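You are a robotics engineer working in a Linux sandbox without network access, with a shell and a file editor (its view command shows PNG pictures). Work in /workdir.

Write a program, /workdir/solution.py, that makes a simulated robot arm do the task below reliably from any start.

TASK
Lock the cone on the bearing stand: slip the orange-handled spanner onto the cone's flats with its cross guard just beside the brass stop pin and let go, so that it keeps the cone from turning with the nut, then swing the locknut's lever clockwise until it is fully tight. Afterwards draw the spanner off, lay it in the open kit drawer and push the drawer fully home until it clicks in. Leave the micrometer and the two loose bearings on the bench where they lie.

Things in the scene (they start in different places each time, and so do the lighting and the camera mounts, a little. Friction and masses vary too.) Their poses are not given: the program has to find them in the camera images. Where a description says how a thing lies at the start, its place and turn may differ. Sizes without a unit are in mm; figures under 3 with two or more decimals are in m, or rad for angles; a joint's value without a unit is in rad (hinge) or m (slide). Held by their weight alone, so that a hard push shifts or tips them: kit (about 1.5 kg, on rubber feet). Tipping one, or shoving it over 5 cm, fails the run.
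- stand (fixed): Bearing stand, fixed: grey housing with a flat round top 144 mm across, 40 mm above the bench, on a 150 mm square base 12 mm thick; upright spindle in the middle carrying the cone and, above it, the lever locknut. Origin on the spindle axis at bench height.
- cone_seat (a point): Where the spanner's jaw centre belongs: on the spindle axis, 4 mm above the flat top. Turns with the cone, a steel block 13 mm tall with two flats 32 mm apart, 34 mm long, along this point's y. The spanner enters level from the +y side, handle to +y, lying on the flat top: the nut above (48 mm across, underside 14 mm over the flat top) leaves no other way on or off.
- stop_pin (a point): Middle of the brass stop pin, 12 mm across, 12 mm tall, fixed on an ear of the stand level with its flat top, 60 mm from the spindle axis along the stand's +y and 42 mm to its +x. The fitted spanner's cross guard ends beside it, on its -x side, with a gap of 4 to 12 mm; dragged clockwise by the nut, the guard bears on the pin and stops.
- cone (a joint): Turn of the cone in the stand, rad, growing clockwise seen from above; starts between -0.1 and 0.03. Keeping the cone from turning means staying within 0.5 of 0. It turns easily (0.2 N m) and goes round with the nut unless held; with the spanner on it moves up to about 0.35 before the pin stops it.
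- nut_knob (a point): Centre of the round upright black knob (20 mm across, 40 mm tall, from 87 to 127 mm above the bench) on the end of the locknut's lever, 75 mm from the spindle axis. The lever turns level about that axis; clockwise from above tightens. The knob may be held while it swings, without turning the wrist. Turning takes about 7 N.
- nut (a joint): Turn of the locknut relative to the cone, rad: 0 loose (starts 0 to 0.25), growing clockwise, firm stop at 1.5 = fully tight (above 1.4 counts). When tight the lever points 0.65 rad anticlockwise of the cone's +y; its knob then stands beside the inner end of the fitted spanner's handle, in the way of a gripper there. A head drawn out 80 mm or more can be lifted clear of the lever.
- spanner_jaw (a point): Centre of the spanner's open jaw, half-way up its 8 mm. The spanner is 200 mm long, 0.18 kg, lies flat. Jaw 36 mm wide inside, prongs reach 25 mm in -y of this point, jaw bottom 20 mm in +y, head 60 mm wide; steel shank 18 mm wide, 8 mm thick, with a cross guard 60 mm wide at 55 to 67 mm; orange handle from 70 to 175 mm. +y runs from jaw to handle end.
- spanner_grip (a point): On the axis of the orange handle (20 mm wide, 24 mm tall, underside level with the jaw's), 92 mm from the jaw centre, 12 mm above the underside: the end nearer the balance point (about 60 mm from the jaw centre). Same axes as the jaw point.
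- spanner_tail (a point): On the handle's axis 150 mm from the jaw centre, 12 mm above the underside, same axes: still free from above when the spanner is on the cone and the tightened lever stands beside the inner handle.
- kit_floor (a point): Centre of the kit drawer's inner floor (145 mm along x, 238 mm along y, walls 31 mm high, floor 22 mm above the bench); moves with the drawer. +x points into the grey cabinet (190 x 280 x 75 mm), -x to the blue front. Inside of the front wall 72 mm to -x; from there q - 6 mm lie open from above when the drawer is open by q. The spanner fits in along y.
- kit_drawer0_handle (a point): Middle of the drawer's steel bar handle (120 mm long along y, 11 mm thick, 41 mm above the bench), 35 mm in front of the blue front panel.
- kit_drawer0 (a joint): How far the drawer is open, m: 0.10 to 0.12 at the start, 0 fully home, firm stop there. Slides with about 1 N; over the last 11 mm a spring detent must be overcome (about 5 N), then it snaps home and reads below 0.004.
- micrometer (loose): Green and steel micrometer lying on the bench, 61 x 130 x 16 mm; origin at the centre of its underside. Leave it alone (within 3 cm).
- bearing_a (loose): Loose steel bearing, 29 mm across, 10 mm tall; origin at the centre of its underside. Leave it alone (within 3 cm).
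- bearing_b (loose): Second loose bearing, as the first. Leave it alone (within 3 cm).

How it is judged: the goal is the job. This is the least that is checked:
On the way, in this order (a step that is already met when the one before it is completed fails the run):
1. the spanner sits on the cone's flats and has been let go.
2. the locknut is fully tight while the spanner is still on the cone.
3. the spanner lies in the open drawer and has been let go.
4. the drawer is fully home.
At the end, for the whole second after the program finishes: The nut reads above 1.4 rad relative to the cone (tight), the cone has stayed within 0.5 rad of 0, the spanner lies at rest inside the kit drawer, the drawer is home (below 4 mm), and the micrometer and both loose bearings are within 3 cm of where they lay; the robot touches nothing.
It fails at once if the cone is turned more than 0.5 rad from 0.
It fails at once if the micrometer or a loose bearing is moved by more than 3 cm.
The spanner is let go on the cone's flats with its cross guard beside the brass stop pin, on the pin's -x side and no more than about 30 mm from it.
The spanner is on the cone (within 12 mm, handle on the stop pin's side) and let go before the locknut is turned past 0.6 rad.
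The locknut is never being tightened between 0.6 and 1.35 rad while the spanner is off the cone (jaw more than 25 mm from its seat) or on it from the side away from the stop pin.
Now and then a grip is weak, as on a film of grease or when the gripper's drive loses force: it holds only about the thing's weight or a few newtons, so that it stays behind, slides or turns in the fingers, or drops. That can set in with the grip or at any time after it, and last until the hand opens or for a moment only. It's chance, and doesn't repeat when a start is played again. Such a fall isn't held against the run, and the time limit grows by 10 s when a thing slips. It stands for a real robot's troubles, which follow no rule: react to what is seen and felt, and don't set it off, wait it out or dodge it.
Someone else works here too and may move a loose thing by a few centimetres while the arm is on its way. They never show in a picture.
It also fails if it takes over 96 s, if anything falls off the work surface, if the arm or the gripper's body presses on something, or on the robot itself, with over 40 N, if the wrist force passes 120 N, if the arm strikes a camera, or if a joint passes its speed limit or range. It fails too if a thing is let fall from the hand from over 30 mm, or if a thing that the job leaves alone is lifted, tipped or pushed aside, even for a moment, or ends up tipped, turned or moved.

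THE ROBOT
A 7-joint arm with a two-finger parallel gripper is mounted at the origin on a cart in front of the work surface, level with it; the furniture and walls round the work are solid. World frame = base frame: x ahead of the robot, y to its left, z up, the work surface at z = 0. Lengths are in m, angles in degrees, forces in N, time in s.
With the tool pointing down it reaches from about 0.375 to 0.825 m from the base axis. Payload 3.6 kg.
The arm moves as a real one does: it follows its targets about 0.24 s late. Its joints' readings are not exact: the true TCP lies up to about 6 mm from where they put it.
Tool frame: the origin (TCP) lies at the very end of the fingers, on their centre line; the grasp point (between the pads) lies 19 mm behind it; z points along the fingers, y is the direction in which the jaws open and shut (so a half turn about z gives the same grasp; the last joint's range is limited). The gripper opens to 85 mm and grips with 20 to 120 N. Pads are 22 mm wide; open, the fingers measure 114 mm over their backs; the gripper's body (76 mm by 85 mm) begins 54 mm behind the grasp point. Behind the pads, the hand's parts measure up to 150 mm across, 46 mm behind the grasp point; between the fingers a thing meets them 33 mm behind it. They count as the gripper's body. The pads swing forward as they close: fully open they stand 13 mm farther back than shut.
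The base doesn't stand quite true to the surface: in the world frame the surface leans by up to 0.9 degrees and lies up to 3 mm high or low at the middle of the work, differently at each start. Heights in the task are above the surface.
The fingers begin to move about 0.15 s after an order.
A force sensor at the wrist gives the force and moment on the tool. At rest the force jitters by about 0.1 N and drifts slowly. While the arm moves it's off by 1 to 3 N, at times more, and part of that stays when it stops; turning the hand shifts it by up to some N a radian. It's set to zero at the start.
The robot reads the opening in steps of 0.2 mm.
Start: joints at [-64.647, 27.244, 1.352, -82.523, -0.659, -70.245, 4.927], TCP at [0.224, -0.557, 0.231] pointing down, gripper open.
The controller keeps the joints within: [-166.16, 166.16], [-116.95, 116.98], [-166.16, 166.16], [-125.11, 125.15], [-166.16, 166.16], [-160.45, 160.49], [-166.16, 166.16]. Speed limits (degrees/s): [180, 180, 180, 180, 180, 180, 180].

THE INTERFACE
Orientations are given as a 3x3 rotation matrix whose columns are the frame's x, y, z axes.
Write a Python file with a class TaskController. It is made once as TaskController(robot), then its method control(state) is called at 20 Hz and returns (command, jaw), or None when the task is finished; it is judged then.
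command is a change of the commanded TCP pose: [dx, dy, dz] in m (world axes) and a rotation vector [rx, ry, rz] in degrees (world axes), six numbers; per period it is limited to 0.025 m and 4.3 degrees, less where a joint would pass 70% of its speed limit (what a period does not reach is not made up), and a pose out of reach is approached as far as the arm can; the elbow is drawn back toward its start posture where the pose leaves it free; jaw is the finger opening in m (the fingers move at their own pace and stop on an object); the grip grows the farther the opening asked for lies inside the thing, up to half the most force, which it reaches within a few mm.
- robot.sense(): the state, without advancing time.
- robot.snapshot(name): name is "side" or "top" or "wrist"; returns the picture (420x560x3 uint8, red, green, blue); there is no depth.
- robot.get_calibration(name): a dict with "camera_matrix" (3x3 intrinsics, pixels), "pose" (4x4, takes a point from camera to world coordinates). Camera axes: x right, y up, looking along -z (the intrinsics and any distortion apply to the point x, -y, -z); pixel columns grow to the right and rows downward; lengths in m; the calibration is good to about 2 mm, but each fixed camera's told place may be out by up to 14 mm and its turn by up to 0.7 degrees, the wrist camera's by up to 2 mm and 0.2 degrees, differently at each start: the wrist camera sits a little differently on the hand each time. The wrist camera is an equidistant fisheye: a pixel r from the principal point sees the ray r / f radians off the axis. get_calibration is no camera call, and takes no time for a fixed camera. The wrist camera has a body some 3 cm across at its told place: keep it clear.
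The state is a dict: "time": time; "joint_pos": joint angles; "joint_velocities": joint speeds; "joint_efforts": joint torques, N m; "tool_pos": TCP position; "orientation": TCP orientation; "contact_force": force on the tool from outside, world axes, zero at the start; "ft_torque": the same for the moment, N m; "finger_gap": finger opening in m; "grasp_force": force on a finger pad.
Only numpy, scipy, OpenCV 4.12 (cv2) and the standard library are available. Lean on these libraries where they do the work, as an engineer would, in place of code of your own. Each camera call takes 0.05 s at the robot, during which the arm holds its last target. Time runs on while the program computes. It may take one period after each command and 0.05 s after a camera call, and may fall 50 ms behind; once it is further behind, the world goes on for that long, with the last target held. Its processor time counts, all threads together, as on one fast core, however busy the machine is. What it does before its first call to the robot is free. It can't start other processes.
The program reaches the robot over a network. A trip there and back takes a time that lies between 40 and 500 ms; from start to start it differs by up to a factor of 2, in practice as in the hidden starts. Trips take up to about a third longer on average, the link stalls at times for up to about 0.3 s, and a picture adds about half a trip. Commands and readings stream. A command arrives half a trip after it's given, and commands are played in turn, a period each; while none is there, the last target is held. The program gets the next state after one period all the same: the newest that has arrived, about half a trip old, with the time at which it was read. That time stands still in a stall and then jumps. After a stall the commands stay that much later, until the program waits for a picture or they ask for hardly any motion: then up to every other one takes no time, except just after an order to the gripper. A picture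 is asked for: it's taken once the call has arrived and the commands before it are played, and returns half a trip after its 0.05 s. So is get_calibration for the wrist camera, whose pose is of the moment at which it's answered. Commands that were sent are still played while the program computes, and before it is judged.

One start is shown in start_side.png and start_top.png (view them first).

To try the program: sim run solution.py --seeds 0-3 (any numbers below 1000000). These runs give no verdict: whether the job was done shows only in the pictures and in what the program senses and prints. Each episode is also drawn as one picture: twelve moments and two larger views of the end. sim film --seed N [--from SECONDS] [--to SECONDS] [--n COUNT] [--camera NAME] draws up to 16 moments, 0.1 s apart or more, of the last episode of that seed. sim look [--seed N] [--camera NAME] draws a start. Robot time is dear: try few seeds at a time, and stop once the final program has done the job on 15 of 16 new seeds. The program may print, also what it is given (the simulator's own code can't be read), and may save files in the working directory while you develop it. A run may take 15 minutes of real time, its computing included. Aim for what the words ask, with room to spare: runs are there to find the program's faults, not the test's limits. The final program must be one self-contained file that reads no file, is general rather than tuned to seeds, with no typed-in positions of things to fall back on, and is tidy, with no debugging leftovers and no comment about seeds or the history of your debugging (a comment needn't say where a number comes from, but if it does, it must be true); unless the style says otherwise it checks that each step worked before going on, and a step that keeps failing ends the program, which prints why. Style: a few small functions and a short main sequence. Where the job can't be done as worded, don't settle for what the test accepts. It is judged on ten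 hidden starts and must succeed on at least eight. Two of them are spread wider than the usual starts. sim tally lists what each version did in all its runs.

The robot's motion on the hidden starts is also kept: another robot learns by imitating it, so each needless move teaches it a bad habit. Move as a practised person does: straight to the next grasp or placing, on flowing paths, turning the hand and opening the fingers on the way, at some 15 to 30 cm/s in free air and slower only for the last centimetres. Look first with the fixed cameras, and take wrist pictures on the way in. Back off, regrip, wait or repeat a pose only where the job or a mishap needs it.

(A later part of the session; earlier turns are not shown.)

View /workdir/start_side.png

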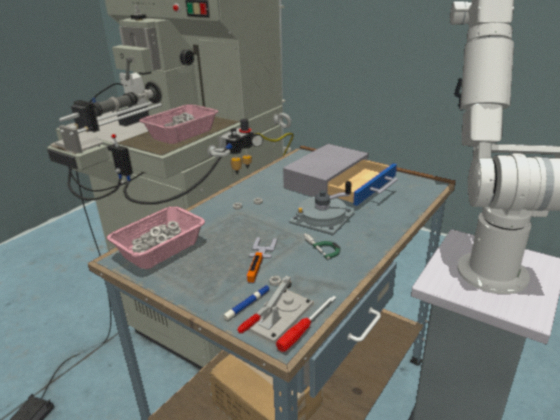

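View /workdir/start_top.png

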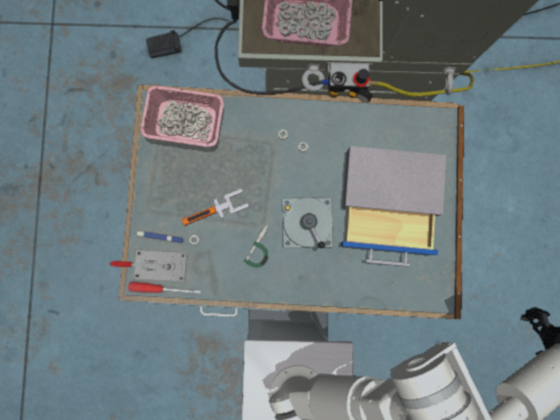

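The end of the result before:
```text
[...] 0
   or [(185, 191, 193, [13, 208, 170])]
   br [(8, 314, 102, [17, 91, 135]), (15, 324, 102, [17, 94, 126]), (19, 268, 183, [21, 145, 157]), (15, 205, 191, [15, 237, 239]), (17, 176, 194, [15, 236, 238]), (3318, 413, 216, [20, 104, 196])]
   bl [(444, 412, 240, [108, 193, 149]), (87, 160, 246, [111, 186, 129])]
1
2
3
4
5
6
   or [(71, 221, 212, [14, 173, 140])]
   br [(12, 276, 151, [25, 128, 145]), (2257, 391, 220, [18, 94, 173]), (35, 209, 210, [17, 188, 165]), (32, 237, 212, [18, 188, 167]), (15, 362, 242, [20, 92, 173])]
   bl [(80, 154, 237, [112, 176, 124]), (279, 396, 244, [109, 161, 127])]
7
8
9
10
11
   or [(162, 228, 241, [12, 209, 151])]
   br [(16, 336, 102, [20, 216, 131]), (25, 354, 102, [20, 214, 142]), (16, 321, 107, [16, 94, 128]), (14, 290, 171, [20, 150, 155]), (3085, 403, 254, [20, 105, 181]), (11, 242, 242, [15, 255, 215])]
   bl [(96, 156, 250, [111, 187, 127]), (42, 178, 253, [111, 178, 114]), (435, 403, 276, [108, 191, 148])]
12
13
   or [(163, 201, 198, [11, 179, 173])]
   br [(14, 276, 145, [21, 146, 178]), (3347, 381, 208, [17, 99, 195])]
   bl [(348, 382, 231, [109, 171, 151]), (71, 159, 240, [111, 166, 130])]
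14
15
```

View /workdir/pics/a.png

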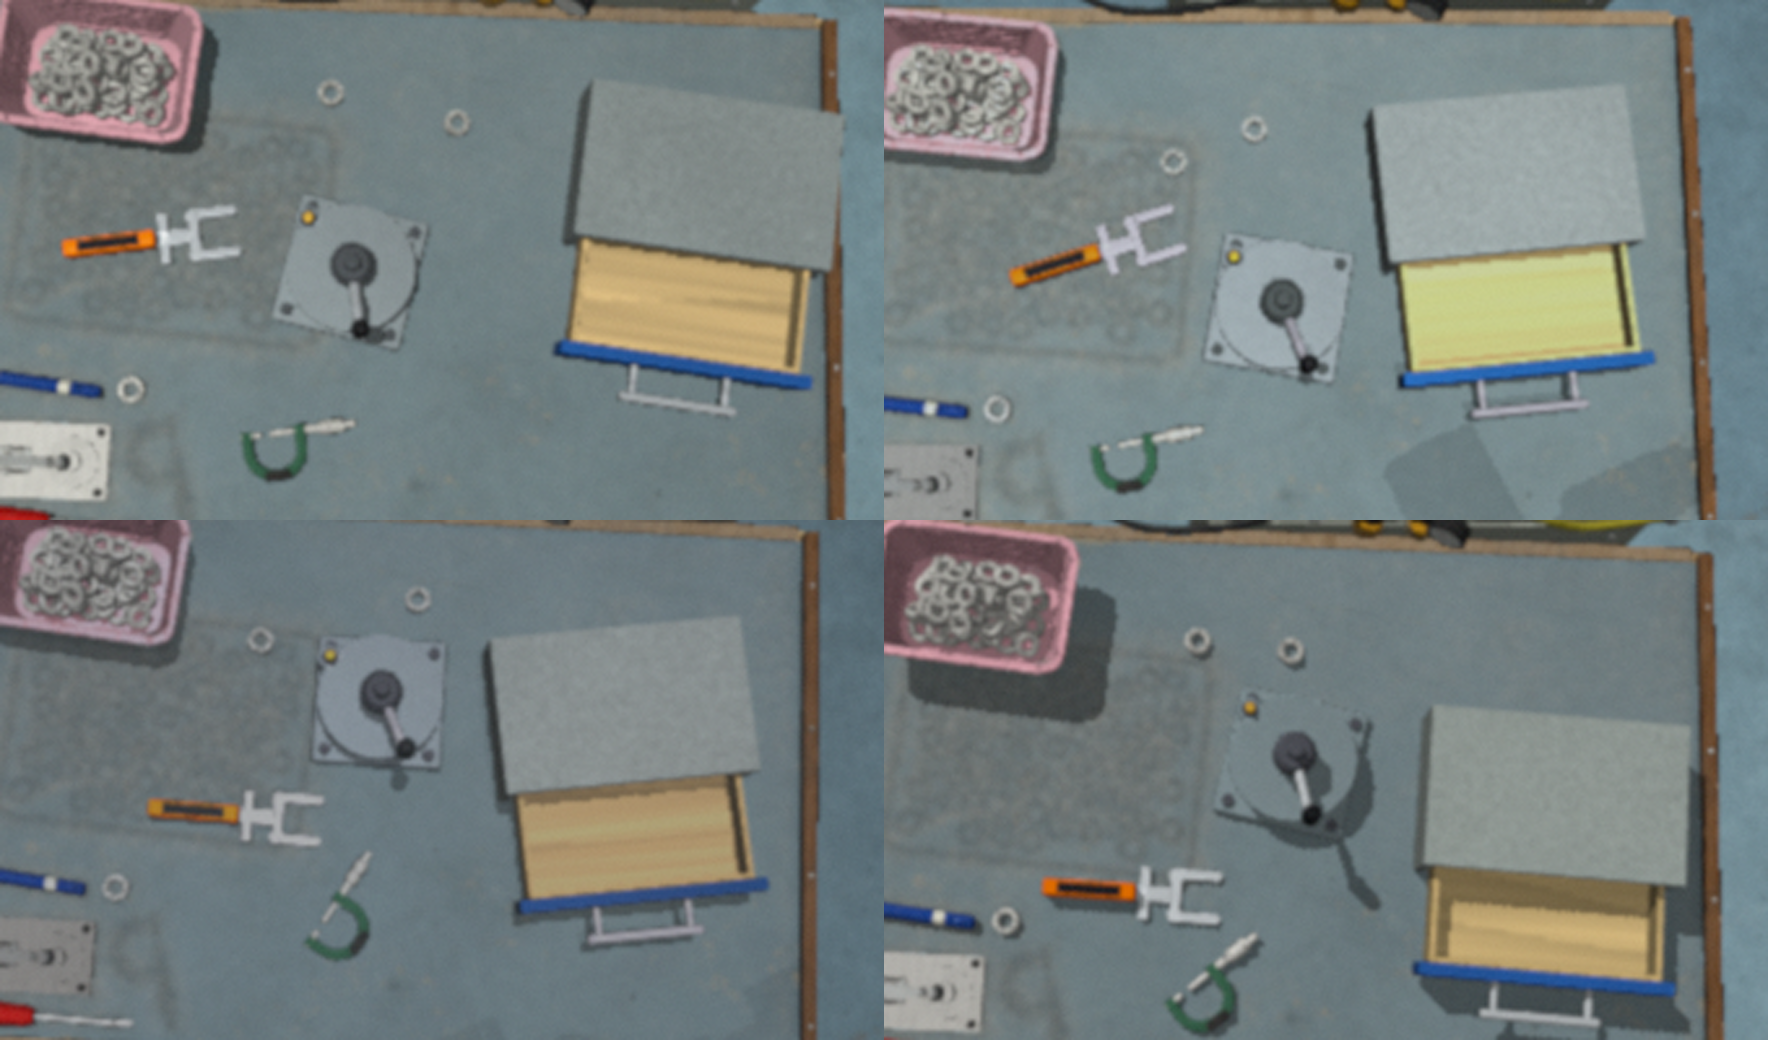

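```bash
cd /workdir; cat > dev/base.py <<'E'
import cv2
import numpy as np
from scipy.ndimage import map_coordinates
from scipy.optimize import least_squares
from scipy.spatial.transform import Rotation
cv2.setNumThreads(1)
MM=1e-3
def frame(xyz=(0,0,0), yaw=0.0):
    T=np.eye(4); T[:3,:3]=Rotation.from_rotvec([0,0,yaw]).as_matrix(); T[:3,3]=xyz; return T
def at(T,*mm):
    p=np.asarray(mm if len(mm)==3 else mm[0],float)*MM
    return p@T[:3,:3].T+T[:3,3]
def heading(v): return np.arctan2(v[1],v[0])
class View:
    def __init__(s,image,K,pose,fisheye):
        s.image,s.K,s.pose,s.fisheye=image,K,pose,fisheye
        s.hsv=cv2.cvtColor(image,cv2.COLOR_RGB2HSV)
    def project(s,p):
        c=(p-s.pose[:3,3])@s.pose[:3,:3]*[1,-1,-1]
        r=np.hypot(c[...,0],c[...,1])+1e-12
        k=np.arctan2(r,c[...,2])/r if s.fisheye else 1/c[...,2]
        return c[...,:2]*k[...,None]*s.K[0,0]+s.K[:2,2]
    def lift(s,uv,z):
        d=(np.asarray(uv,float)-s.K[:2,2])/s.K[0,0]
        r=np.linalg.norm(d,axis=-1,keepdims=True)+1e-12
        ray=np.concatenate([d,r/np.tan(r) if s.fisheye else np.ones_like(r)],-1)*[1,-1,-1]@s.pose[:3,:3].T
        return s.pose[:3,3]+ray*(z-s.pose[2,3])/ray[...,2:]
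    def sample(s,p):
        uv=s.project(p).astype(np.float32).reshape(-1,p.shape[-2],2)
        return cv2.remap(s.image,uv,None,cv2.INTER_LINEAR,borderMode=cv2.BORDER_REPLICATE).reshape(*p.shape).astype(float)
    def blobs(s,colour,z,least=5):
        mask=cv2.inRange(s.hsv,*colour)
        mask=cv2.morphologyEx(mask,cv2.MORPH_CLOSE,np.ones((5,5),np.uint8))
        for c in cv2.findContours(mask,cv2.RETR_EXTERNAL,cv2.CHAIN_APPROX_NONE)[0]:
            if len(c)>=least:
                p=s.lift(c[:,0],z)
                (x,y),(a,b),deg=cv2.minAreaRect((p[:,:2]/MM).astype(np.float32))
                yield np.array([x*MM,y*MM,z]),max(a,b),min(a,b),np.radians(deg+90*(b>a))
ORANGE=((6,150,90),(19,255,255)); BRASS=((15,90,90),(32,255,255)); BLUE=((103,150,50),(120,255,255))
def ring(r,z,n=24):
    a=np.linspace(0,2*np.pi,n,endpoint=False); return np.c_[r*np.cos(a),r*np.sin(a),np.full(n,z)]
def spot_stand(v):
    best=(0,None)
    for pin,l,w,_ in v.blobs(BRASS,.052):
        if l>20 or np.hypot(*pin[:2])>.95: continue
        for yaw in np.radians(np.arange(0,360,2)):
            T=frame(pin,yaw)@frame(np.array([-42,-60,-52])*MM)
            nut=v.sample(at(T,ring(17,70))).mean(1); top=v.sample(at(T,ring(34,40))).mean(1)
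            sc=np.percentile(top,35)/(np.percentile(nut,80)+10)
            if sc>best[0]: best=(sc,T)
    return best
def spot_spanner(v):
    out=[]
    for c,l,w,a in v.blobs(ORANGE,.02):
        if 85<l<125 and 10<w<36:
            for yaw in (a-np.pi/2,a+np.pi/2):
                T=frame(c,yaw)@frame(np.array([0,-122.5,-20])*MM)
                ys=np.arange(-20,20,4)
                on=np.array([(x,y,8) for x in(-24,24) for y in ys]);off=np.array([(x,y,0) for x in(-6,6) for y in ys])
                out.append((np.median(np.abs(v.sample(at(T,on))-v.sample(at(T,off))).sum(1)),T,l,w))
    return sorted(out,key=lambda o:-o[0])
def spot_kit(v):
    for c,l,w,a in v.blobs(BLUE,.06):
        if 240<l<310 and w<50:
            Ts=[frame([*c[:2],0],yaw) for yaw in (a-np.pi/2,a+np.pi/2)]
            pts=np.array([(40,y,22) for y in range(-80,81,20)])
            return max(Ts,key=lambda T:np.median(v.sample(at(T,pts))@[1,0,-1])),l,w
def views(d):
    return {n:View(d[n],d[n+'_cal']['camera_matrix'],d[n+'_cal']['pose'],n=='wrist') for n in('top','side')}
E
cat > dev/t.py <<'E'
import sys,pickle,glob; sys.path.insert(0,'dev')
from base import *
np.set_printoptions(precision=3,suppress=True)
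f=lambda T:(T[:2,3],round(np.degrees(heading(T[:,0]))))
for fn in sorted(glob.glob('data/g*.pkl')):
    v=views(pickle.load(open(fn,'rb')))['top']
    s=spot_stand(v); p=spot_spanner(v); k=spot_kit(v)
    print(fn[-7:-4],round(s[0],2),*f(s[1]),'|',[int(o[0]) for o in p],*f(p[0][1]),int(p[0][2]),int(p[0][3]),'|',*f(k[0]),int(k[1]),int(k[2]))
E
python3 dev/t.py
```

```text
g00 1.59 [0.581 0.07 ] -14 | [203, 8] [0.627 0.224] 7 104 21 | [ 0.47  -0.289] -9 275 14
g01 1.55 [0.57  0.006] -12 | [151, 5] [0.634 0.218] 1 103 20 | [ 0.427 -0.308] 2 274 13
g02 1.36 [0.565 0.055] 18 | [123, 14] [0.479 0.223] -16 103 20 | [ 0.357 -0.249] 3 273 14
g03 1.68 [ 0.529 -0.051] 4 | [208, 7] [0.59  0.151] -25 102 19 | [ 0.359 -0.309] 0 277 12
g04 1.72 [0.532 0.003] -12 | [179, 19] [0.62  0.135] 15 100 19 | [ 0.45  -0.257] 2 272 15
g05 1.6 [0.497 0.026] -6 | [202, 7] [0.648 0.112] 16 100 19 | [ 0.424 -0.258] 6 270 12
g06 1.58 [0.664 0.014] 0 | [161, 13] [0.521 0.104] -3 99 17 | [ 0.442 -0.28 ] 7 272 9
g07 1.71 [ 0.524 -0.   ] -6 | [143, 131, 101, 4] [0.561 0.156] -15 103 19 | [ 0.477 -0.255] -2 271 13
g08 1.6 [0.629 0.144] 12 | [224, 15] [0.454 0.154] -19 102 18 | [ 0.482 -0.176] -6 271 14
g09 1.71 [0.631 0.017] 12 | [212, 20] [0.555 0.207] 3 101 20 | [ 0.375 -0.261] 4 273 13
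g10 1.34 [ 0.602 -0.031] -8 | [126, 11] [0.504 0.147] -2 101 17 | [ 0.425 -0.3  ] 3 271 12
g11 1.43 [ 0.605 -0.006] -10 | [187, 13] [0.45 0.1 ] -3 101 19 | [ 0.363 -0.269] -4 275 13
g12 1.81 [0.663 0.038] -8 | [260, 23] [0.521 0.107] 21 99 18 | [ 0.43  -0.248] -5 273 14
g13 1.46 [0.682 0.036] -4 | [242, 7] [0.58  0.196] -1 103 17 | [ 0.47  -0.205] -2 269 11
g14 1.62 [ 0.589 -0.027] 16 | [192, 10] [0.538 0.293] -6 101 20 | [ 0.458 -0.294] 3 277 13
g15 1.45 [0.583 0.013] -10 | [201, 8] [0.612 0.23 ] 7 101 18 | [ 0.407 -0.285] 6 268 10
```

```bash
cd /workdir; mkdir -p d2; (cat dev/base.py; cat <<'E'
import pickle,os
def hand(yaw):
    return Rotation.from_rotvec([0,0,yaw]).as_matrix()@np.diag([1,-1,-1.])
class TaskController:
    def __init__(s,robot):
        s.r=robot; s.g=s.main(); s.log=[]; s.pics=[]; s.jaw=.085
    def control(s,st):
        s.st=st; s.log.append((st,getattr(s,'p',None)))
        return next(s.g,None)
    def go(s,p,yaw,v=.25):
        p0=s.p.copy(); rv=Rotation.from_matrix(hand(yaw)@s.R.T).as_rotvec(); 
        n=int(max(np.linalg.norm(p-p0)/v,np.linalg.norm(rv)/1.0,.3)*20*1.3)
        u=np.diff((1-np.cos(np.linspace(0,np.pi,n+1)))/2)
        for d in u:
            s.p=s.p+(p-p0)*d
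            yield np.r_[(p-p0)*d,np.degrees(rv*d)],s.jaw
        s.R=hand(yaw)
    def wait(s,t):
        for _ in range(int(t*20)): yield np.zeros(6),s.jaw
    def snap(s,tag):
        t0=s.r.sense()['time']; im=s.r.snapshot('wrist'); st=s.r.sense(); cal=s.r.get_calibration('wrist')
        s.pics.append(dict(tag=tag,im=im,st=st,cal=cal,p=s.p.copy(),t0=t0))
        print(tag,round(t0,2),round(st['time'],2),np.round((st['tool_pos']-s.p)*1000,1),np.round(st['joint_pos']),np.round(st['contact_force'],1),st['finger_gap'])
    def main(s):
        r=s.r; s.p=s.st['tool_pos'].copy(); s.R=s.st['orientation'].copy()
        c=r.get_calibration('top'); top=r.snapshot('top'); v=View(top,c['camera_matrix'],c['pose'],False)
        S=spot_stand(v)[1]; P=spot_spanner(v)[0][1]; K=spot_kit(v)[0]
        ys=heading(S[:,0])-np.pi/2; yp=heading(P[:,0])-np.pi/2; yk=heading(K[:,0])-np.pi/2
        for tag,p,y in (('kit',at(K,40,50,200),yk),('stand1',at(S,0,0,180),ys),('stand2',at(S,0,45,160),ys),('sp1',at(P,0,70,140),yp),('sp2',at(P,0,88,70),yp)):
            yield from s.go(p,y); yield from s.wait(.5); s.snap(tag)
        pickle.dump(dict(pics=s.pics,log=s.log,S=S,P=P,K=K),open('/workdir/d2/%02d.pkl'%len(os.listdir('/workdir/d2')),'wb'))
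E
) > dev/col.py; sim run dev/col.py --seeds 0-3; cat > dev/m2.py <<'E'
import pickle,cv2,numpy as np,glob
ds=[pickle.load(open(f,'rb')) for f in sorted(glob.glob('d2/*.pkl'))]
cv2.imwrite('pics/a.png',np.vstack([np.hstack([d['pics'][k]['im'][...,::-1] for k in (0,2,3,4)]) for d in ds]))
cv2.imwrite('pics/b.png',np.vstack([np.hstack([cv2.resize(d['pics'][k]['im'][:330,100:460,::-1],None,fx=2.5,fy=2.5,interpolation=cv2.INTER_CUBIC) for k in (1,2)]) for d in ds[:2]]))
E
python3 dev/m2.py
```

View /workdir/pics/a.png

View /workdir/pics/b.png

```text
seed 0: ran (10.89 s, 0.37 s of it while the program computed)
  peaks (forces smoothed over 0.04 s; joint_speed as a share of its limit): {'wrist_N': 2.46, 'joint_speed': 0.29}
  printed:
    kit 3.18 3.33 [-3.7 -0.5  0.2] [-21.  26.   1. -90.  -0. -64.  78.] [ 4.1 -2.1 -0.2] 0.085007
    stand1 5.53 5.67 [-3.8 -1.5  0.3] [  9.  27.   3. -90.  -1. -62. 117.] [ 4.6 -2.5 -0.2] 0.085007
    stand2 6.58 6.72 [-3.8 -0.7  0.5] [ 13.  30.   3. -89.  -2. -61. 121.] [ 4.6 -2.2 -0.1] 0.085007
    sp1 8.23 8.38 [-3.6 -1.3  0.4] [ 24.  39.   9. -76.  -6. -66. 117.] [ 1.9 -0.9 -0.2] 0.085007
    sp2 9.28 9.43 [-3.5 -0.8  1.1] [ 27.  44.   7. -78.  -5. -59. 118.] [ 2.1 -0.6 -0.1] 0.085007
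seed 1: ran (10.88 s, 0.53 s of it while the program computed)
  peaks (forces smoothed over 0.04 s; joint_speed as a share of its limit): {'wrist_N': 2.25, 'joint_speed': 0.41}
  printed:
    kit 3.2 3.35 [-1.3  0.2  1. ] [ -22.   12.    1. -110.   -0.  -58.   67.] [-1.9 -0.9  0. ] 0.085007
    stand1 5.47 5.62 [-0.6 -0.   0.5] [  5.  25.   8. -94.  -4. -62.  86.] [-0.5 -0.   0.2] 0.085007
    stand2 6.54 6.7 [-0.6  0.3  0.4] [ 11.  26.   6. -96.  -3. -59.  89.] [-0.3 -0.2  0.3] 0.085007
    sp1 8.27 8.42 [-0.4 -0.1  0.2] [ 35.  30.  -1. -93.   1. -57. 140.] [-3.4 -1.1  0.3] 0.085007
    sp2 9.33 9.47 [-0.3  0.4  1.3] [ 36.  36.  -0. -94.   1. -50. 141.] [-3.3 -1.   0.1] 0.085007
seed 2: ran (10.67 s, 0.33 s of it while the program computed)
  peaks (forces smoothed over 0.04 s; joint_speed as a share of its limit): {'wrist_N': 2.49, 'joint_speed': 0.27}; upsets: ['spanner was moved 19 mm at 7.0 s']
  printed:
    kit 2.89 3.04 [-4.9 -1.7  0.5] [-25.  21.   1. -97.  -1. -62.  65.] [-0.2 -0.7 -0.1] 0.085007
    stand1 5.06 5.2 [-4.6 -1.7  0.4] [  4.  26.   2. -93.  -1. -62. 108.] [-0.6 -0.9 -0.2] 0.085007
    stand2 6.12 6.26 [-4.6 -1.2  0.6] [  8.  28.   2. -92.  -1. -60. 112.] [-0.3 -1.3  0.1] 0.085007
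    sp1 8.07 8.22 [-4.4 -1.6  0.5] [ 24.  41.   8. -73.  -5. -67. 121.] [-0.4 -0.8  0.1] 0.085007
    sp2 9.14 9.28 [-4.  -1.5  1.4] [ 26.  45.   6. -75.  -5. -60. 122.] [-0.1 -1.  -0.2] 0.085007
seed 3: ran (10.37 s, 0.12 s of it while the program computed)
  peaks (forces smoothed over 0.04 s; joint_speed as a share of its limit): {'wrist_N': 2.24, 'joint_speed': 0.32}; upsets: ['spanner was moved 25 mm at 4.2 s']
  printed:
    kit 2.5 2.68 [-4.3 -1.5  1.3] [ -28.   15.   -0. -105.    0.  -59.   62.] [-0.3 -1.  -0.7] 0.085007
    stand1 4.51 4.69 [-4.2 -1.4  0.2] [ -4.  22.   4. -99.  -2. -59.  87.] [-0.3 -0.6 -0.2] 0.085007
    stand2 5.62 5.8 [-4.  -0.9  0.3] [   2.   23.    3. -101.   -1.  -56.   92.] [ 0.3 -0.8 -0.4] 0.085007
    sp1 7.58 7.84 [-3.8 -2.4  0.3] [ 22.  37.   1. -80.  -1. -63. 139.] [ 0.1 -1.6 -0.4] 0.085007
    sp2 8.78 8.95 [-3.8 -1.   1.1] [ 23.  43.   2. -81.  -1. -56. 141.] [ 0.  -1.3 -0.3] 0.085007
seed 0 drawn, picture: /workdir/pics/film_20_0.png
seed 1 drawn, picture: /workdir/pics/film_20_1.png
seed 2 drawn, picture: /workdir/pics/film_20_2.png
seed 3 drawn, picture: /workdir/pics/film_20_3.png
4 run
```

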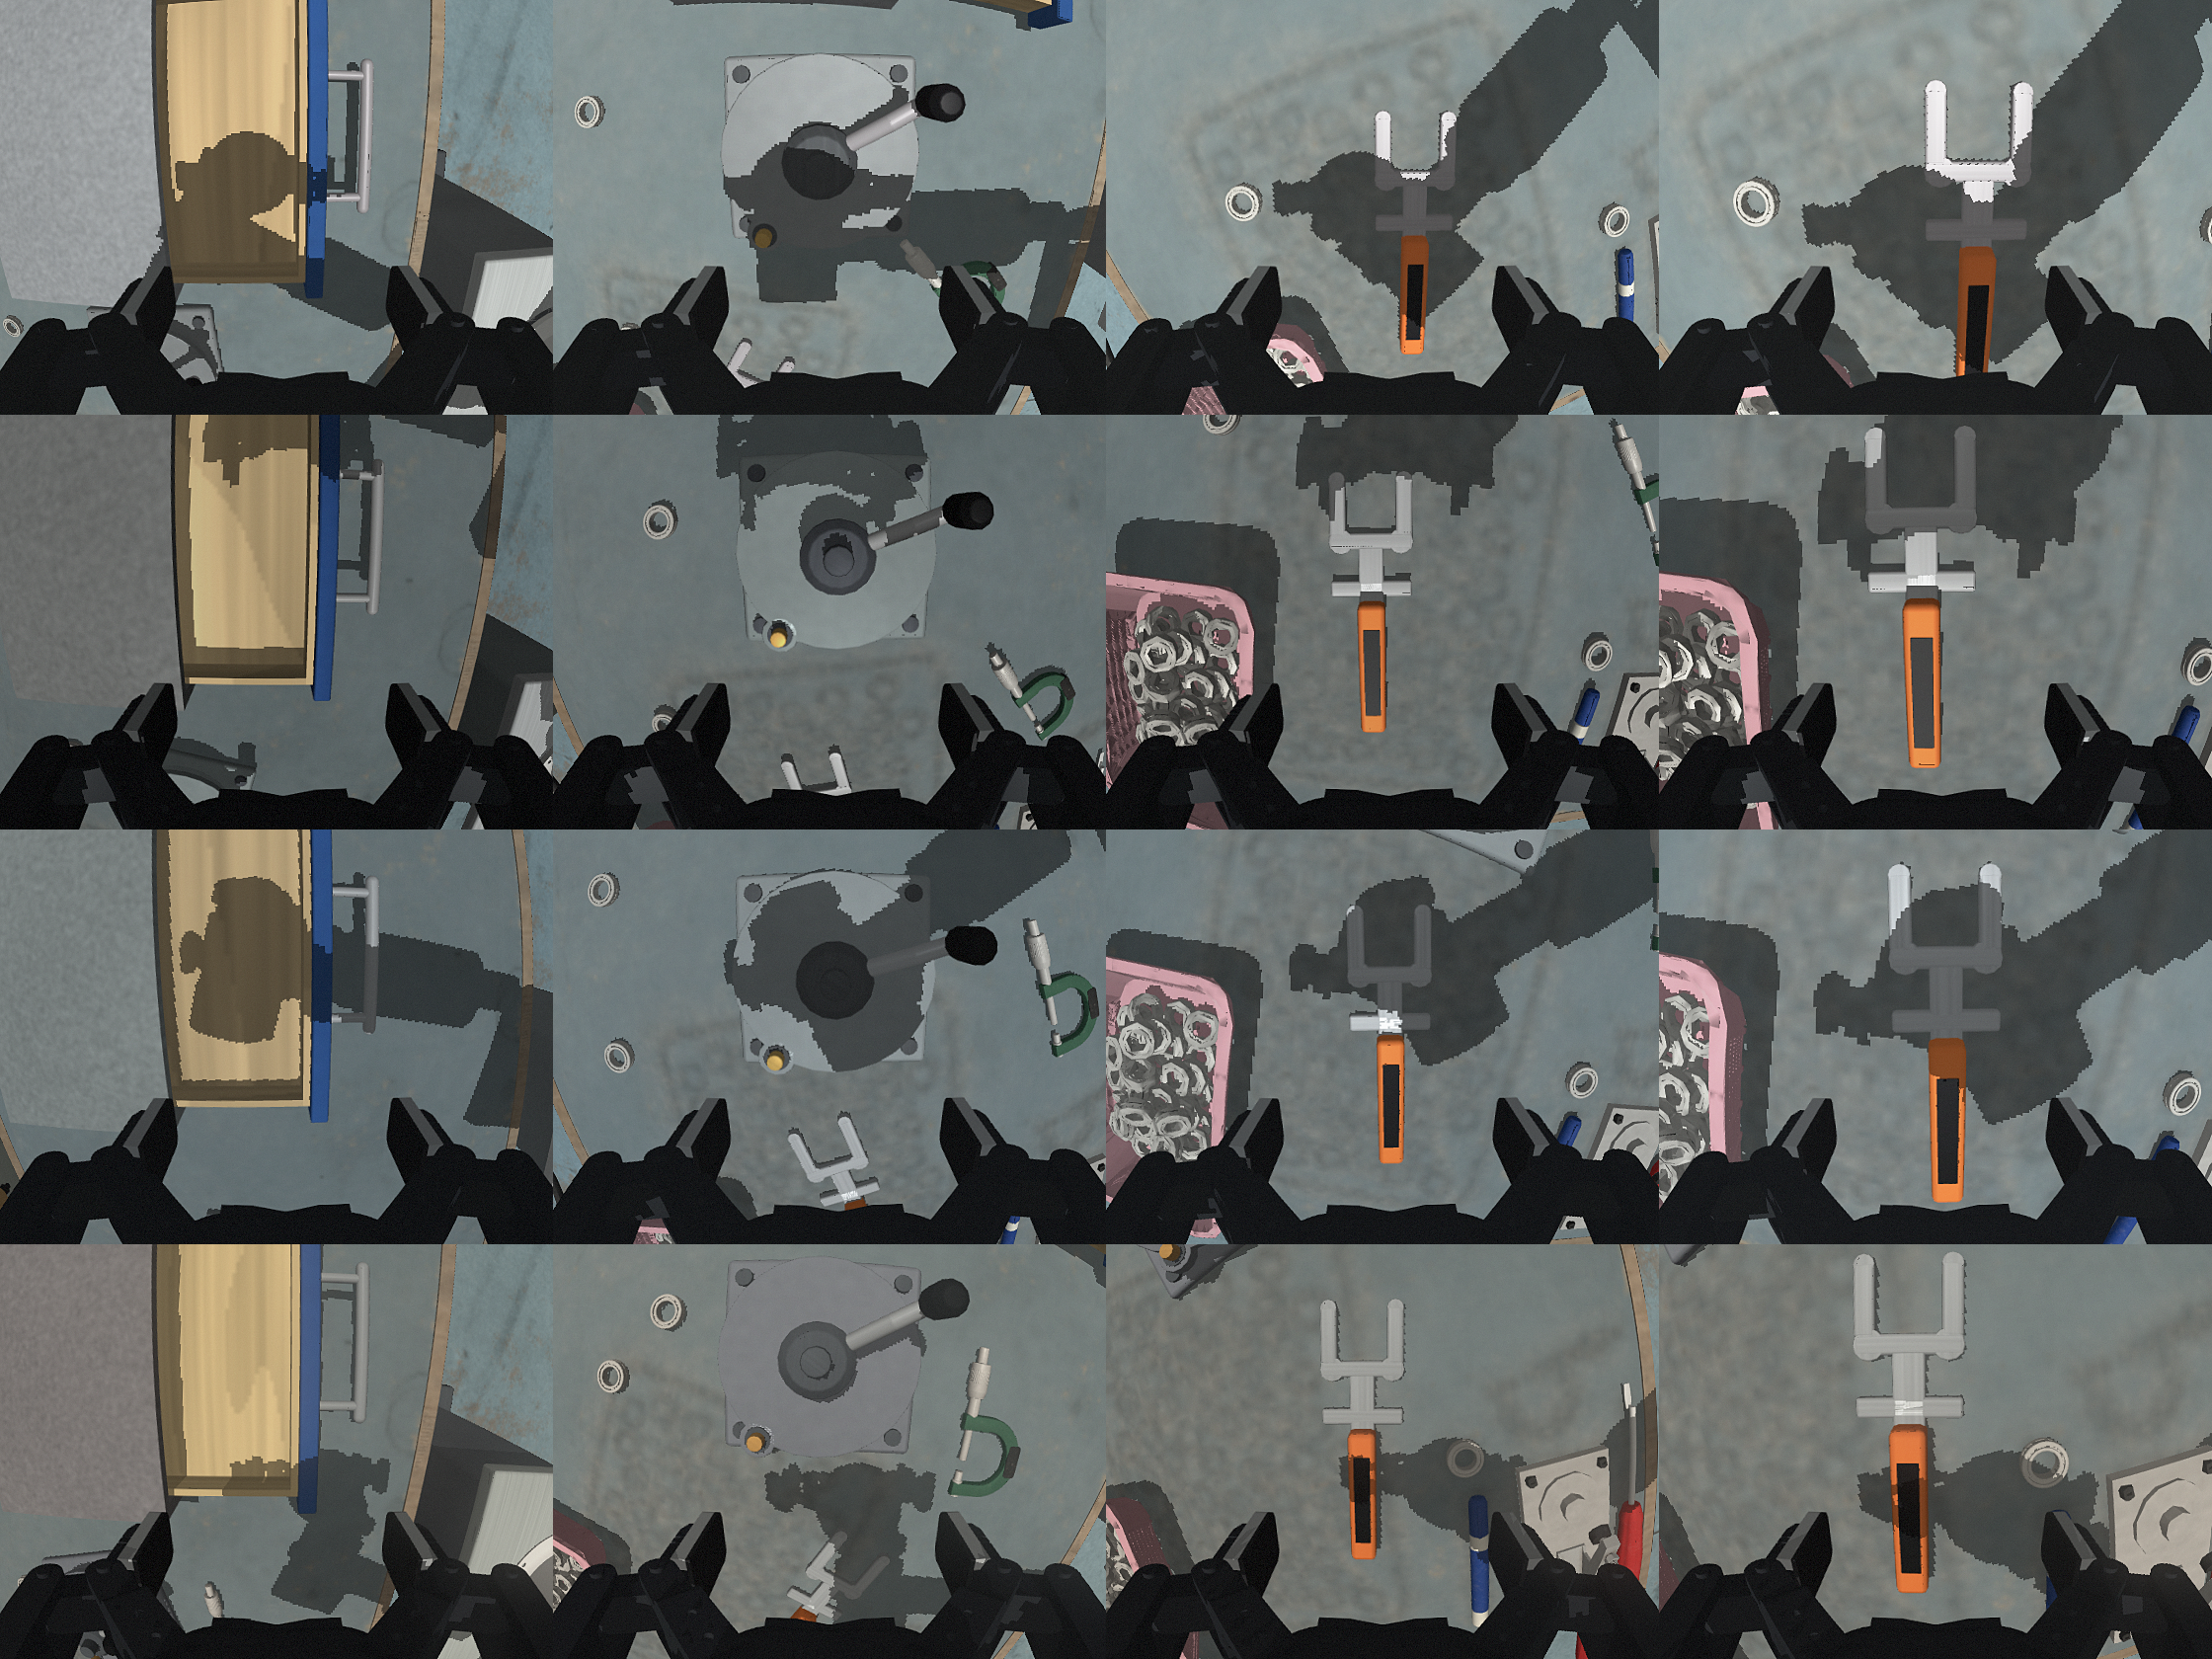

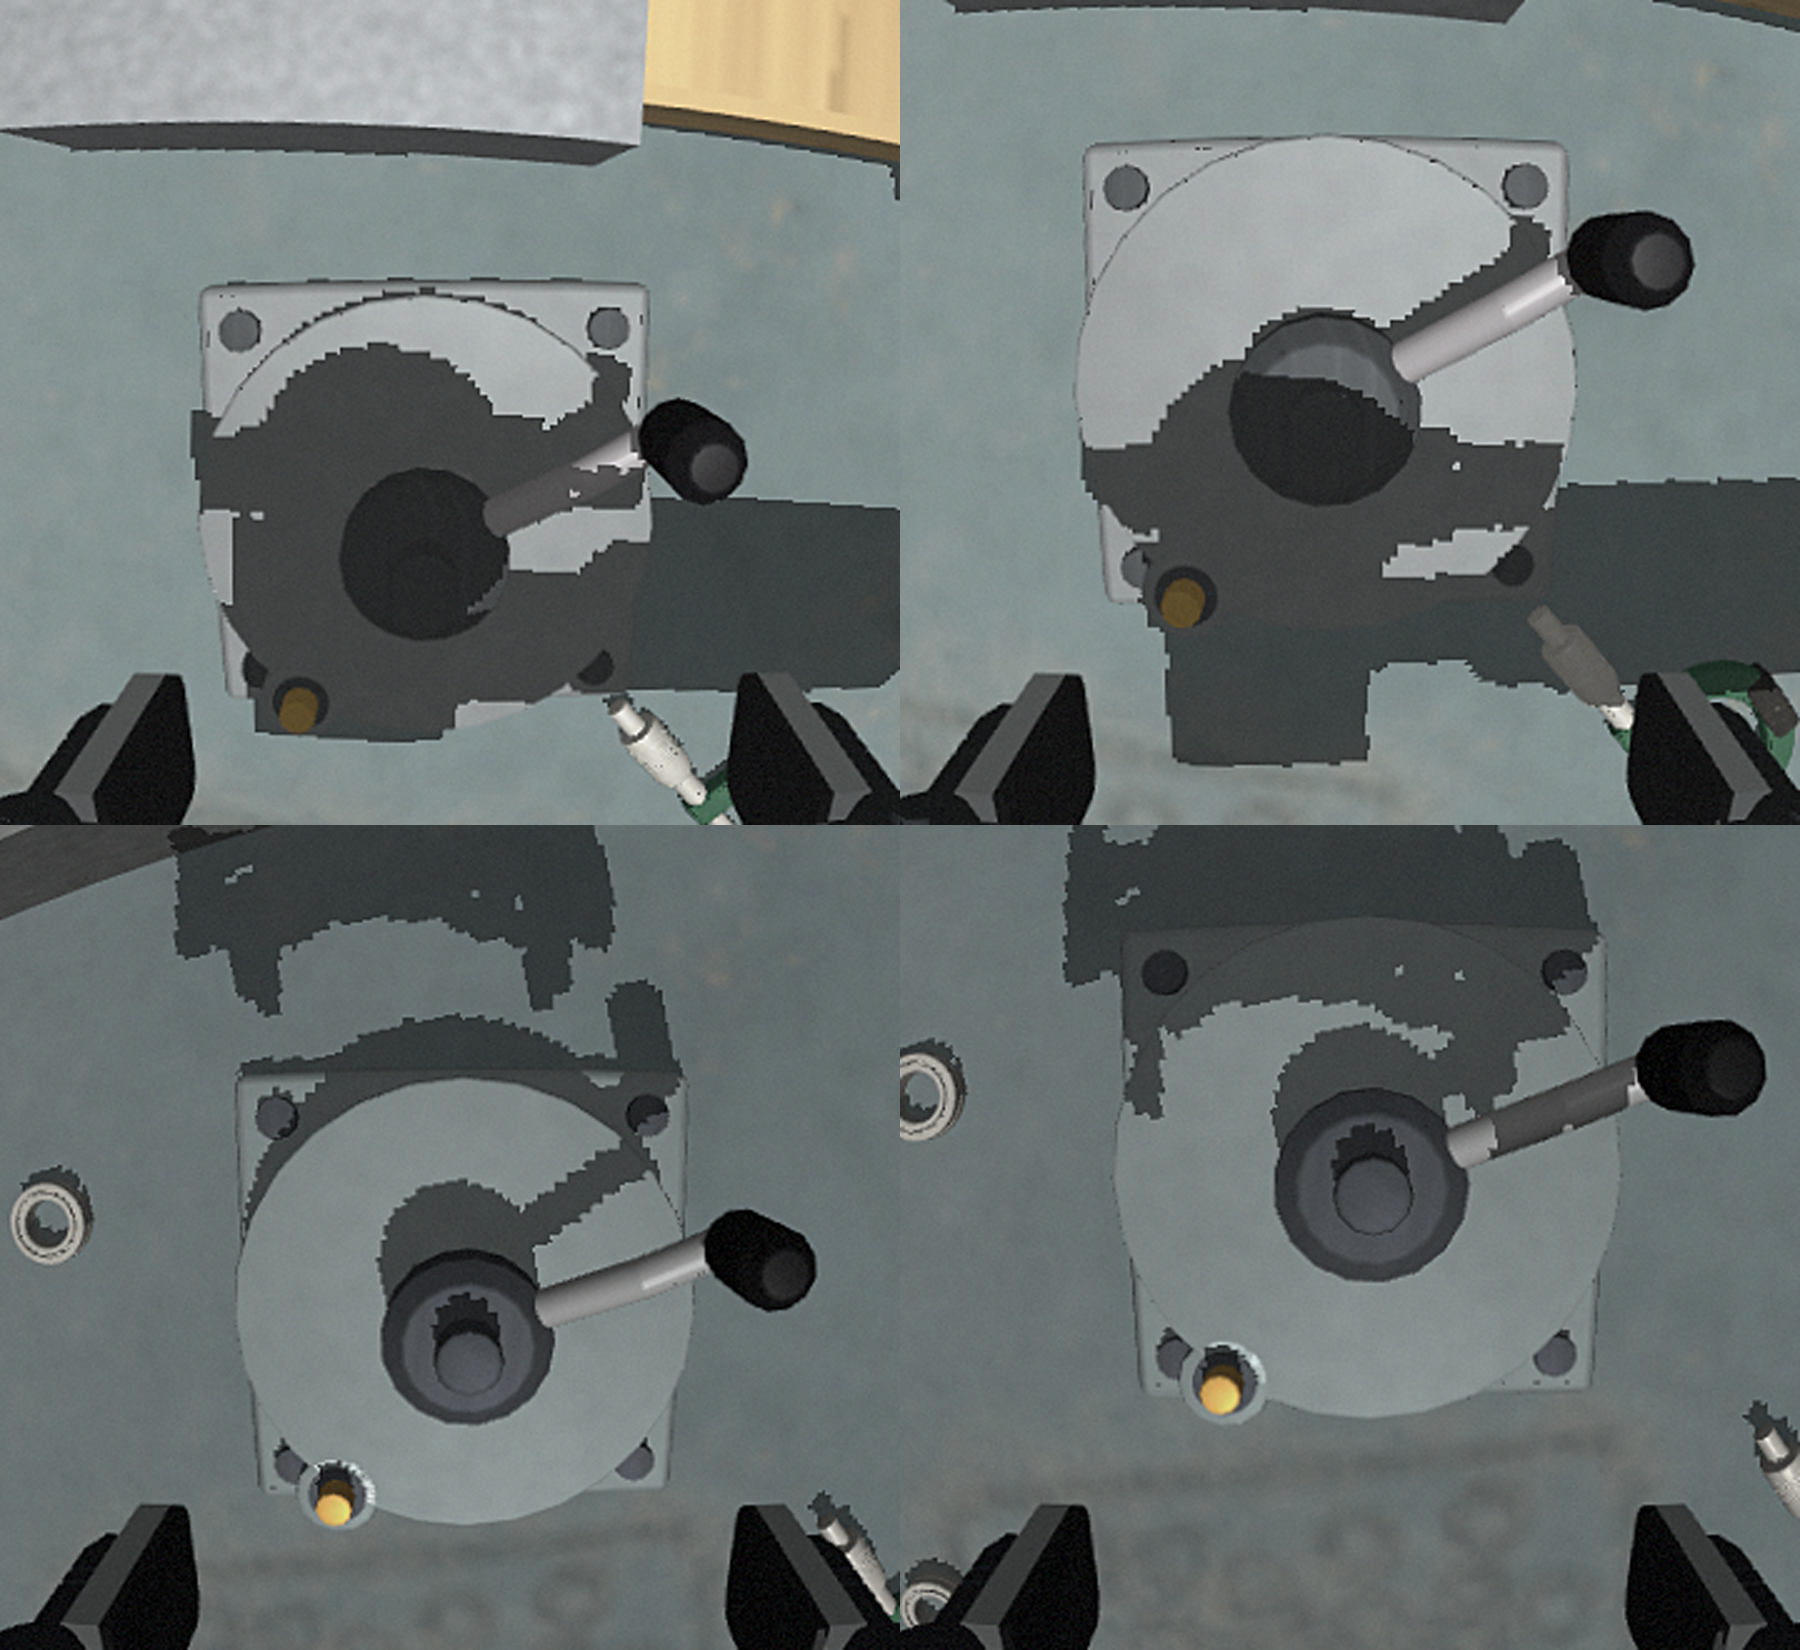

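```bash
cd /workdir; cat > dev/t2.py <<'E'
import sys,pickle,glob; sys.path.insert(0,'dev')
from base import *
np.set_printoptions(precision=2,suppress=True,linewidth=150)
ds=[pickle.load(open(f,'rb')) for f in sorted(glob.glob('d2/*.pkl'))]
for st,p in ds[0]['log'][:8]+ds[0]['log'][40:62]:
    print(round(st['time'],2),st['tool_pos']*1e3,None if p is None else p*1e3,st['contact_force'],np.degrees(Rotation.from_matrix(st['orientation']@np.diag([1,-1,-1])).as_euler('xyz')))
for d in ds:
  for q in d['pics']:
    st=q['st'];T=np.eye(4);T[:3,:3]=st['orientation'];T[:3,3]=st['tool_pos']
    H=np.linalg.inv(T)@q['cal']['pose']; print(q['tag'],H[:3,3]*1e3,np.degrees(Rotation.from_matrix(st['orientation']@np.diag([1,-1,-1])).as_euler('xyz')))
cv2.imwrite('pics/b.png',np.hstack([cv2.resize(ds[k]['pics'][4]['im'][:380,180:400,::-1],None,fx=3.5,fy=3.5,interpolation=cv2.INTER_CUBIC) for k in (3,2)]))
E
python3 dev/t2.py
```

View /workdir/pics/b.png

```text
0.0 [ 227.61 -555.92  231.04] None [0. 0. 0.] [  0.09  -0.09 -67.78]
0.3 [ 227.58 -555.98  231.1 ] [ 227.96 -555.33  230.98] [-0.51 -0.01 -0.15] [  0.09  -0.1  -67.79]
0.35 [ 227.51 -556.01  231.1 ] [ 228.99 -553.54  230.79] [-0.64 -0.24 -0.08] [  0.09  -0.1  -67.79]
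0.4 [ 227.56 -555.99  231.09] [ 230.7  -550.57  230.48] [-0.37 -0.26 -0.05] [  0.09  -0.1  -67.79]
0.45 [ 227.52 -556.    231.1 ] [ 233.07 -546.45  230.05] [-0.6  -0.28 -0.16] [  0.09  -0.1  -67.79]
0.5 [ 227.55 -555.99  231.28] [ 236.08 -541.21  229.51] [-0.49 -0.74 -0.18] [  0.09  -0.11 -67.83]
0.55 [ 227.58 -555.95  231.87] [ 239.72 -534.89  228.85] [-0.22 -0.38 -0.04] [  0.08  -0.17 -67.95]
0.6 [ 227.75 -555.54  232.53] [ 243.95 -527.54  228.08] [-0.54 -0.67  0.28] [  0.05  -0.26 -68.15]
2.25 [ 392.89 -264.23  201.71] [ 398.65 -258.69  200.  ] [ 0.18 -0.34 -0.27] [  0.05   0.06 -89.87]
2.3 [ 393.77 -262.41  201.41] [ 398.65 -258.69  200.  ] [ 0.25 -0.88 -0.32] [  0.03   0.07 -89.97]
2.35 [ 394.45 -261.1   201.23] [ 398.65 -258.69  200.  ] [ 0.11 -0.46 -0.44] [  0.02   0.08 -90.03]
2.4 [ 394.81 -260.35  201.14] [ 398.65 -258.69  200.  ] [-0.06 -0.96 -0.02] [  0.02   0.07 -90.08]
2.45 [ 394.83 -260.11  201.14] [ 398.65 -258.69  200.  ] [-0.01 -1.07 -0.6 ] [  0.01   0.05 -90.14]
2.5 [ 394.76 -260.05  201.17] [ 398.65 -258.69  200.  ] [-0.   -1.19 -0.69] [ -0.     0.03 -90.2 ]
2.81 [ 394.27 -259.84  201.32] [ 399.16 -257.87  199.92] [-0.01 -1.05 -0.54] [ -0.01  -0.   -90.33]
2.86 [ 394.27 -259.76  201.32] [ 400.7  -255.43  199.69] [-0.03 -1.06 -0.35] [ -0.01   0.   -90.34]
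2.91 [ 394.24 -259.68  201.12] [ 403.23 -251.41  199.3 ] [-0.24 -1.05 -0.75] [ -0.02   0.02 -90.35]
2.96 [ 394.26 -259.55  200.89] [ 406.73 -245.87  198.76] [ 0.03 -1.2  -0.51] [ -0.05   0.04 -90.34]
3.01 [ 394.45 -259.17  200.66] [ 411.12 -238.9   198.09] [-0.18 -1.29 -0.62] [ -0.07   0.05 -90.31]
3.06 [ 395.02 -258.51  200.46] [ 416.35 -230.61  197.29] [-0.23 -1.19 -0.5 ] [ -0.07   0.06 -90.36]
3.11 [ 395.82 -257.54  200.27] [ 422.33 -221.13  196.37] [-0.46 -0.81 -0.8 ] [ -0.06   0.05 -90.47]
3.16 [ 396.92 -256.25  200.1 ] [ 428.97 -210.6   195.36] [-0.65 -1.13 -0.61] [ -0.04   0.04 -90.66]
3.21 [ 398.36 -254.12  199.87] [ 436.15 -199.2   194.26] [-0.68 -2.13 -0.19] [ -0.04   0.   -90.87]
3.26 [ 401.24 -248.91  199.31] [ 443.78 -187.1   193.09] [-0.44 -1.9  -0.36] [ -0.09   0.05 -90.83]
3.31 [ 406.46 -241.03  198.48] [ 451.73 -174.5   191.87] [-0.35 -2.33 -0.07] [ -0.08   0.12 -90.51]
3.36 [ 412.96 -231.56  197.58] [ 459.86 -161.6   190.63] [ 0.34 -0.78 -0.99] [ -0.04   0.18 -90.07]
3.41 [ 419.45 -221.89  196.71] [ 468.07 -148.59  189.37] [-0.18 -0.91 -0.2 ] [  0.     0.17 -89.74]
3.46 [ 425.57 -211.84  195.6 ] [ 476.21 -135.68  188.13] [-0.69 -0.8  -0.45] [ -0.03   0.18 -89.49]
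3.51 [ 431.54 -201.38  194.13] [ 484.15 -123.08  186.91] [-0.47 -0.6   0.57] [ -0.11   0.21 -89.3 ]
3.56 [ 437.38 -190.38  192.31] [ 491.78 -110.98  185.74] [-1.14 -0.32 -0.27] [ -0.24   0.25 -89.14]
kit [  71.33   -0.51 -142.76] [ -0.03  -0.04 -90.27]
stand1 [  71.38   -0.71 -142.77] [ -0.1    0.05 -86.36]
stand2 [  71.57   -0.45 -142.61] [ -0.09   0.09 -86.35]
sp1 [  71.64   -0.87 -142.77] [  -0.09    0.09 -115.84]
sp2 [  71.35   -0.48 -142.48] [  -0.06    0.13 -115.72]
kit [  71.44   -0.67 -142.71] [ -0.29   0.02 -88.29]
stand1 [  71.55   -0.69 -142.84] [  -0.24    0.03 -102.24]
stand2 [  71.7    -0.71 -142.77] [  -0.24    0.04 -102.21]
sp1 [  71.47   -0.65 -142.73] [ -0.22   0.04 -89.18]
sp2 [  71.46   -0.55 -142.46] [ -0.17   0.03 -89.18]
kit [  71.5    -0.67 -142.77] [ -0.07   0.09 -99.07]
stand1 [  71.41   -0.59 -142.74] [  -0.05    0.02 -104.38]
stand2 [  71.68   -0.75 -142.78] [  -0.05    0.06 -104.32]
sp1 [  71.45   -0.65 -142.74] [ -0.05   0.05 -83.84]
sp2 [  71.54   -0.54 -142.3 ] [ -0.03   0.08 -83.87]
kit [  71.43   -0.52 -142.29] [ -0.24   0.01 -86.74]
stand1 [  71.4    -0.7  -142.75] [ -0.26   0.05 -71.99]
stand2 [  71.54   -0.44 -142.6 ] [ -0.27   0.08 -71.98]
sp1 [  71.39   -0.58 -142.83] [  -0.25    0.09 -105.91]
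sp2 [  71.46   -0.59 -142.48] [  -0.24    0.13 -105.98]
```

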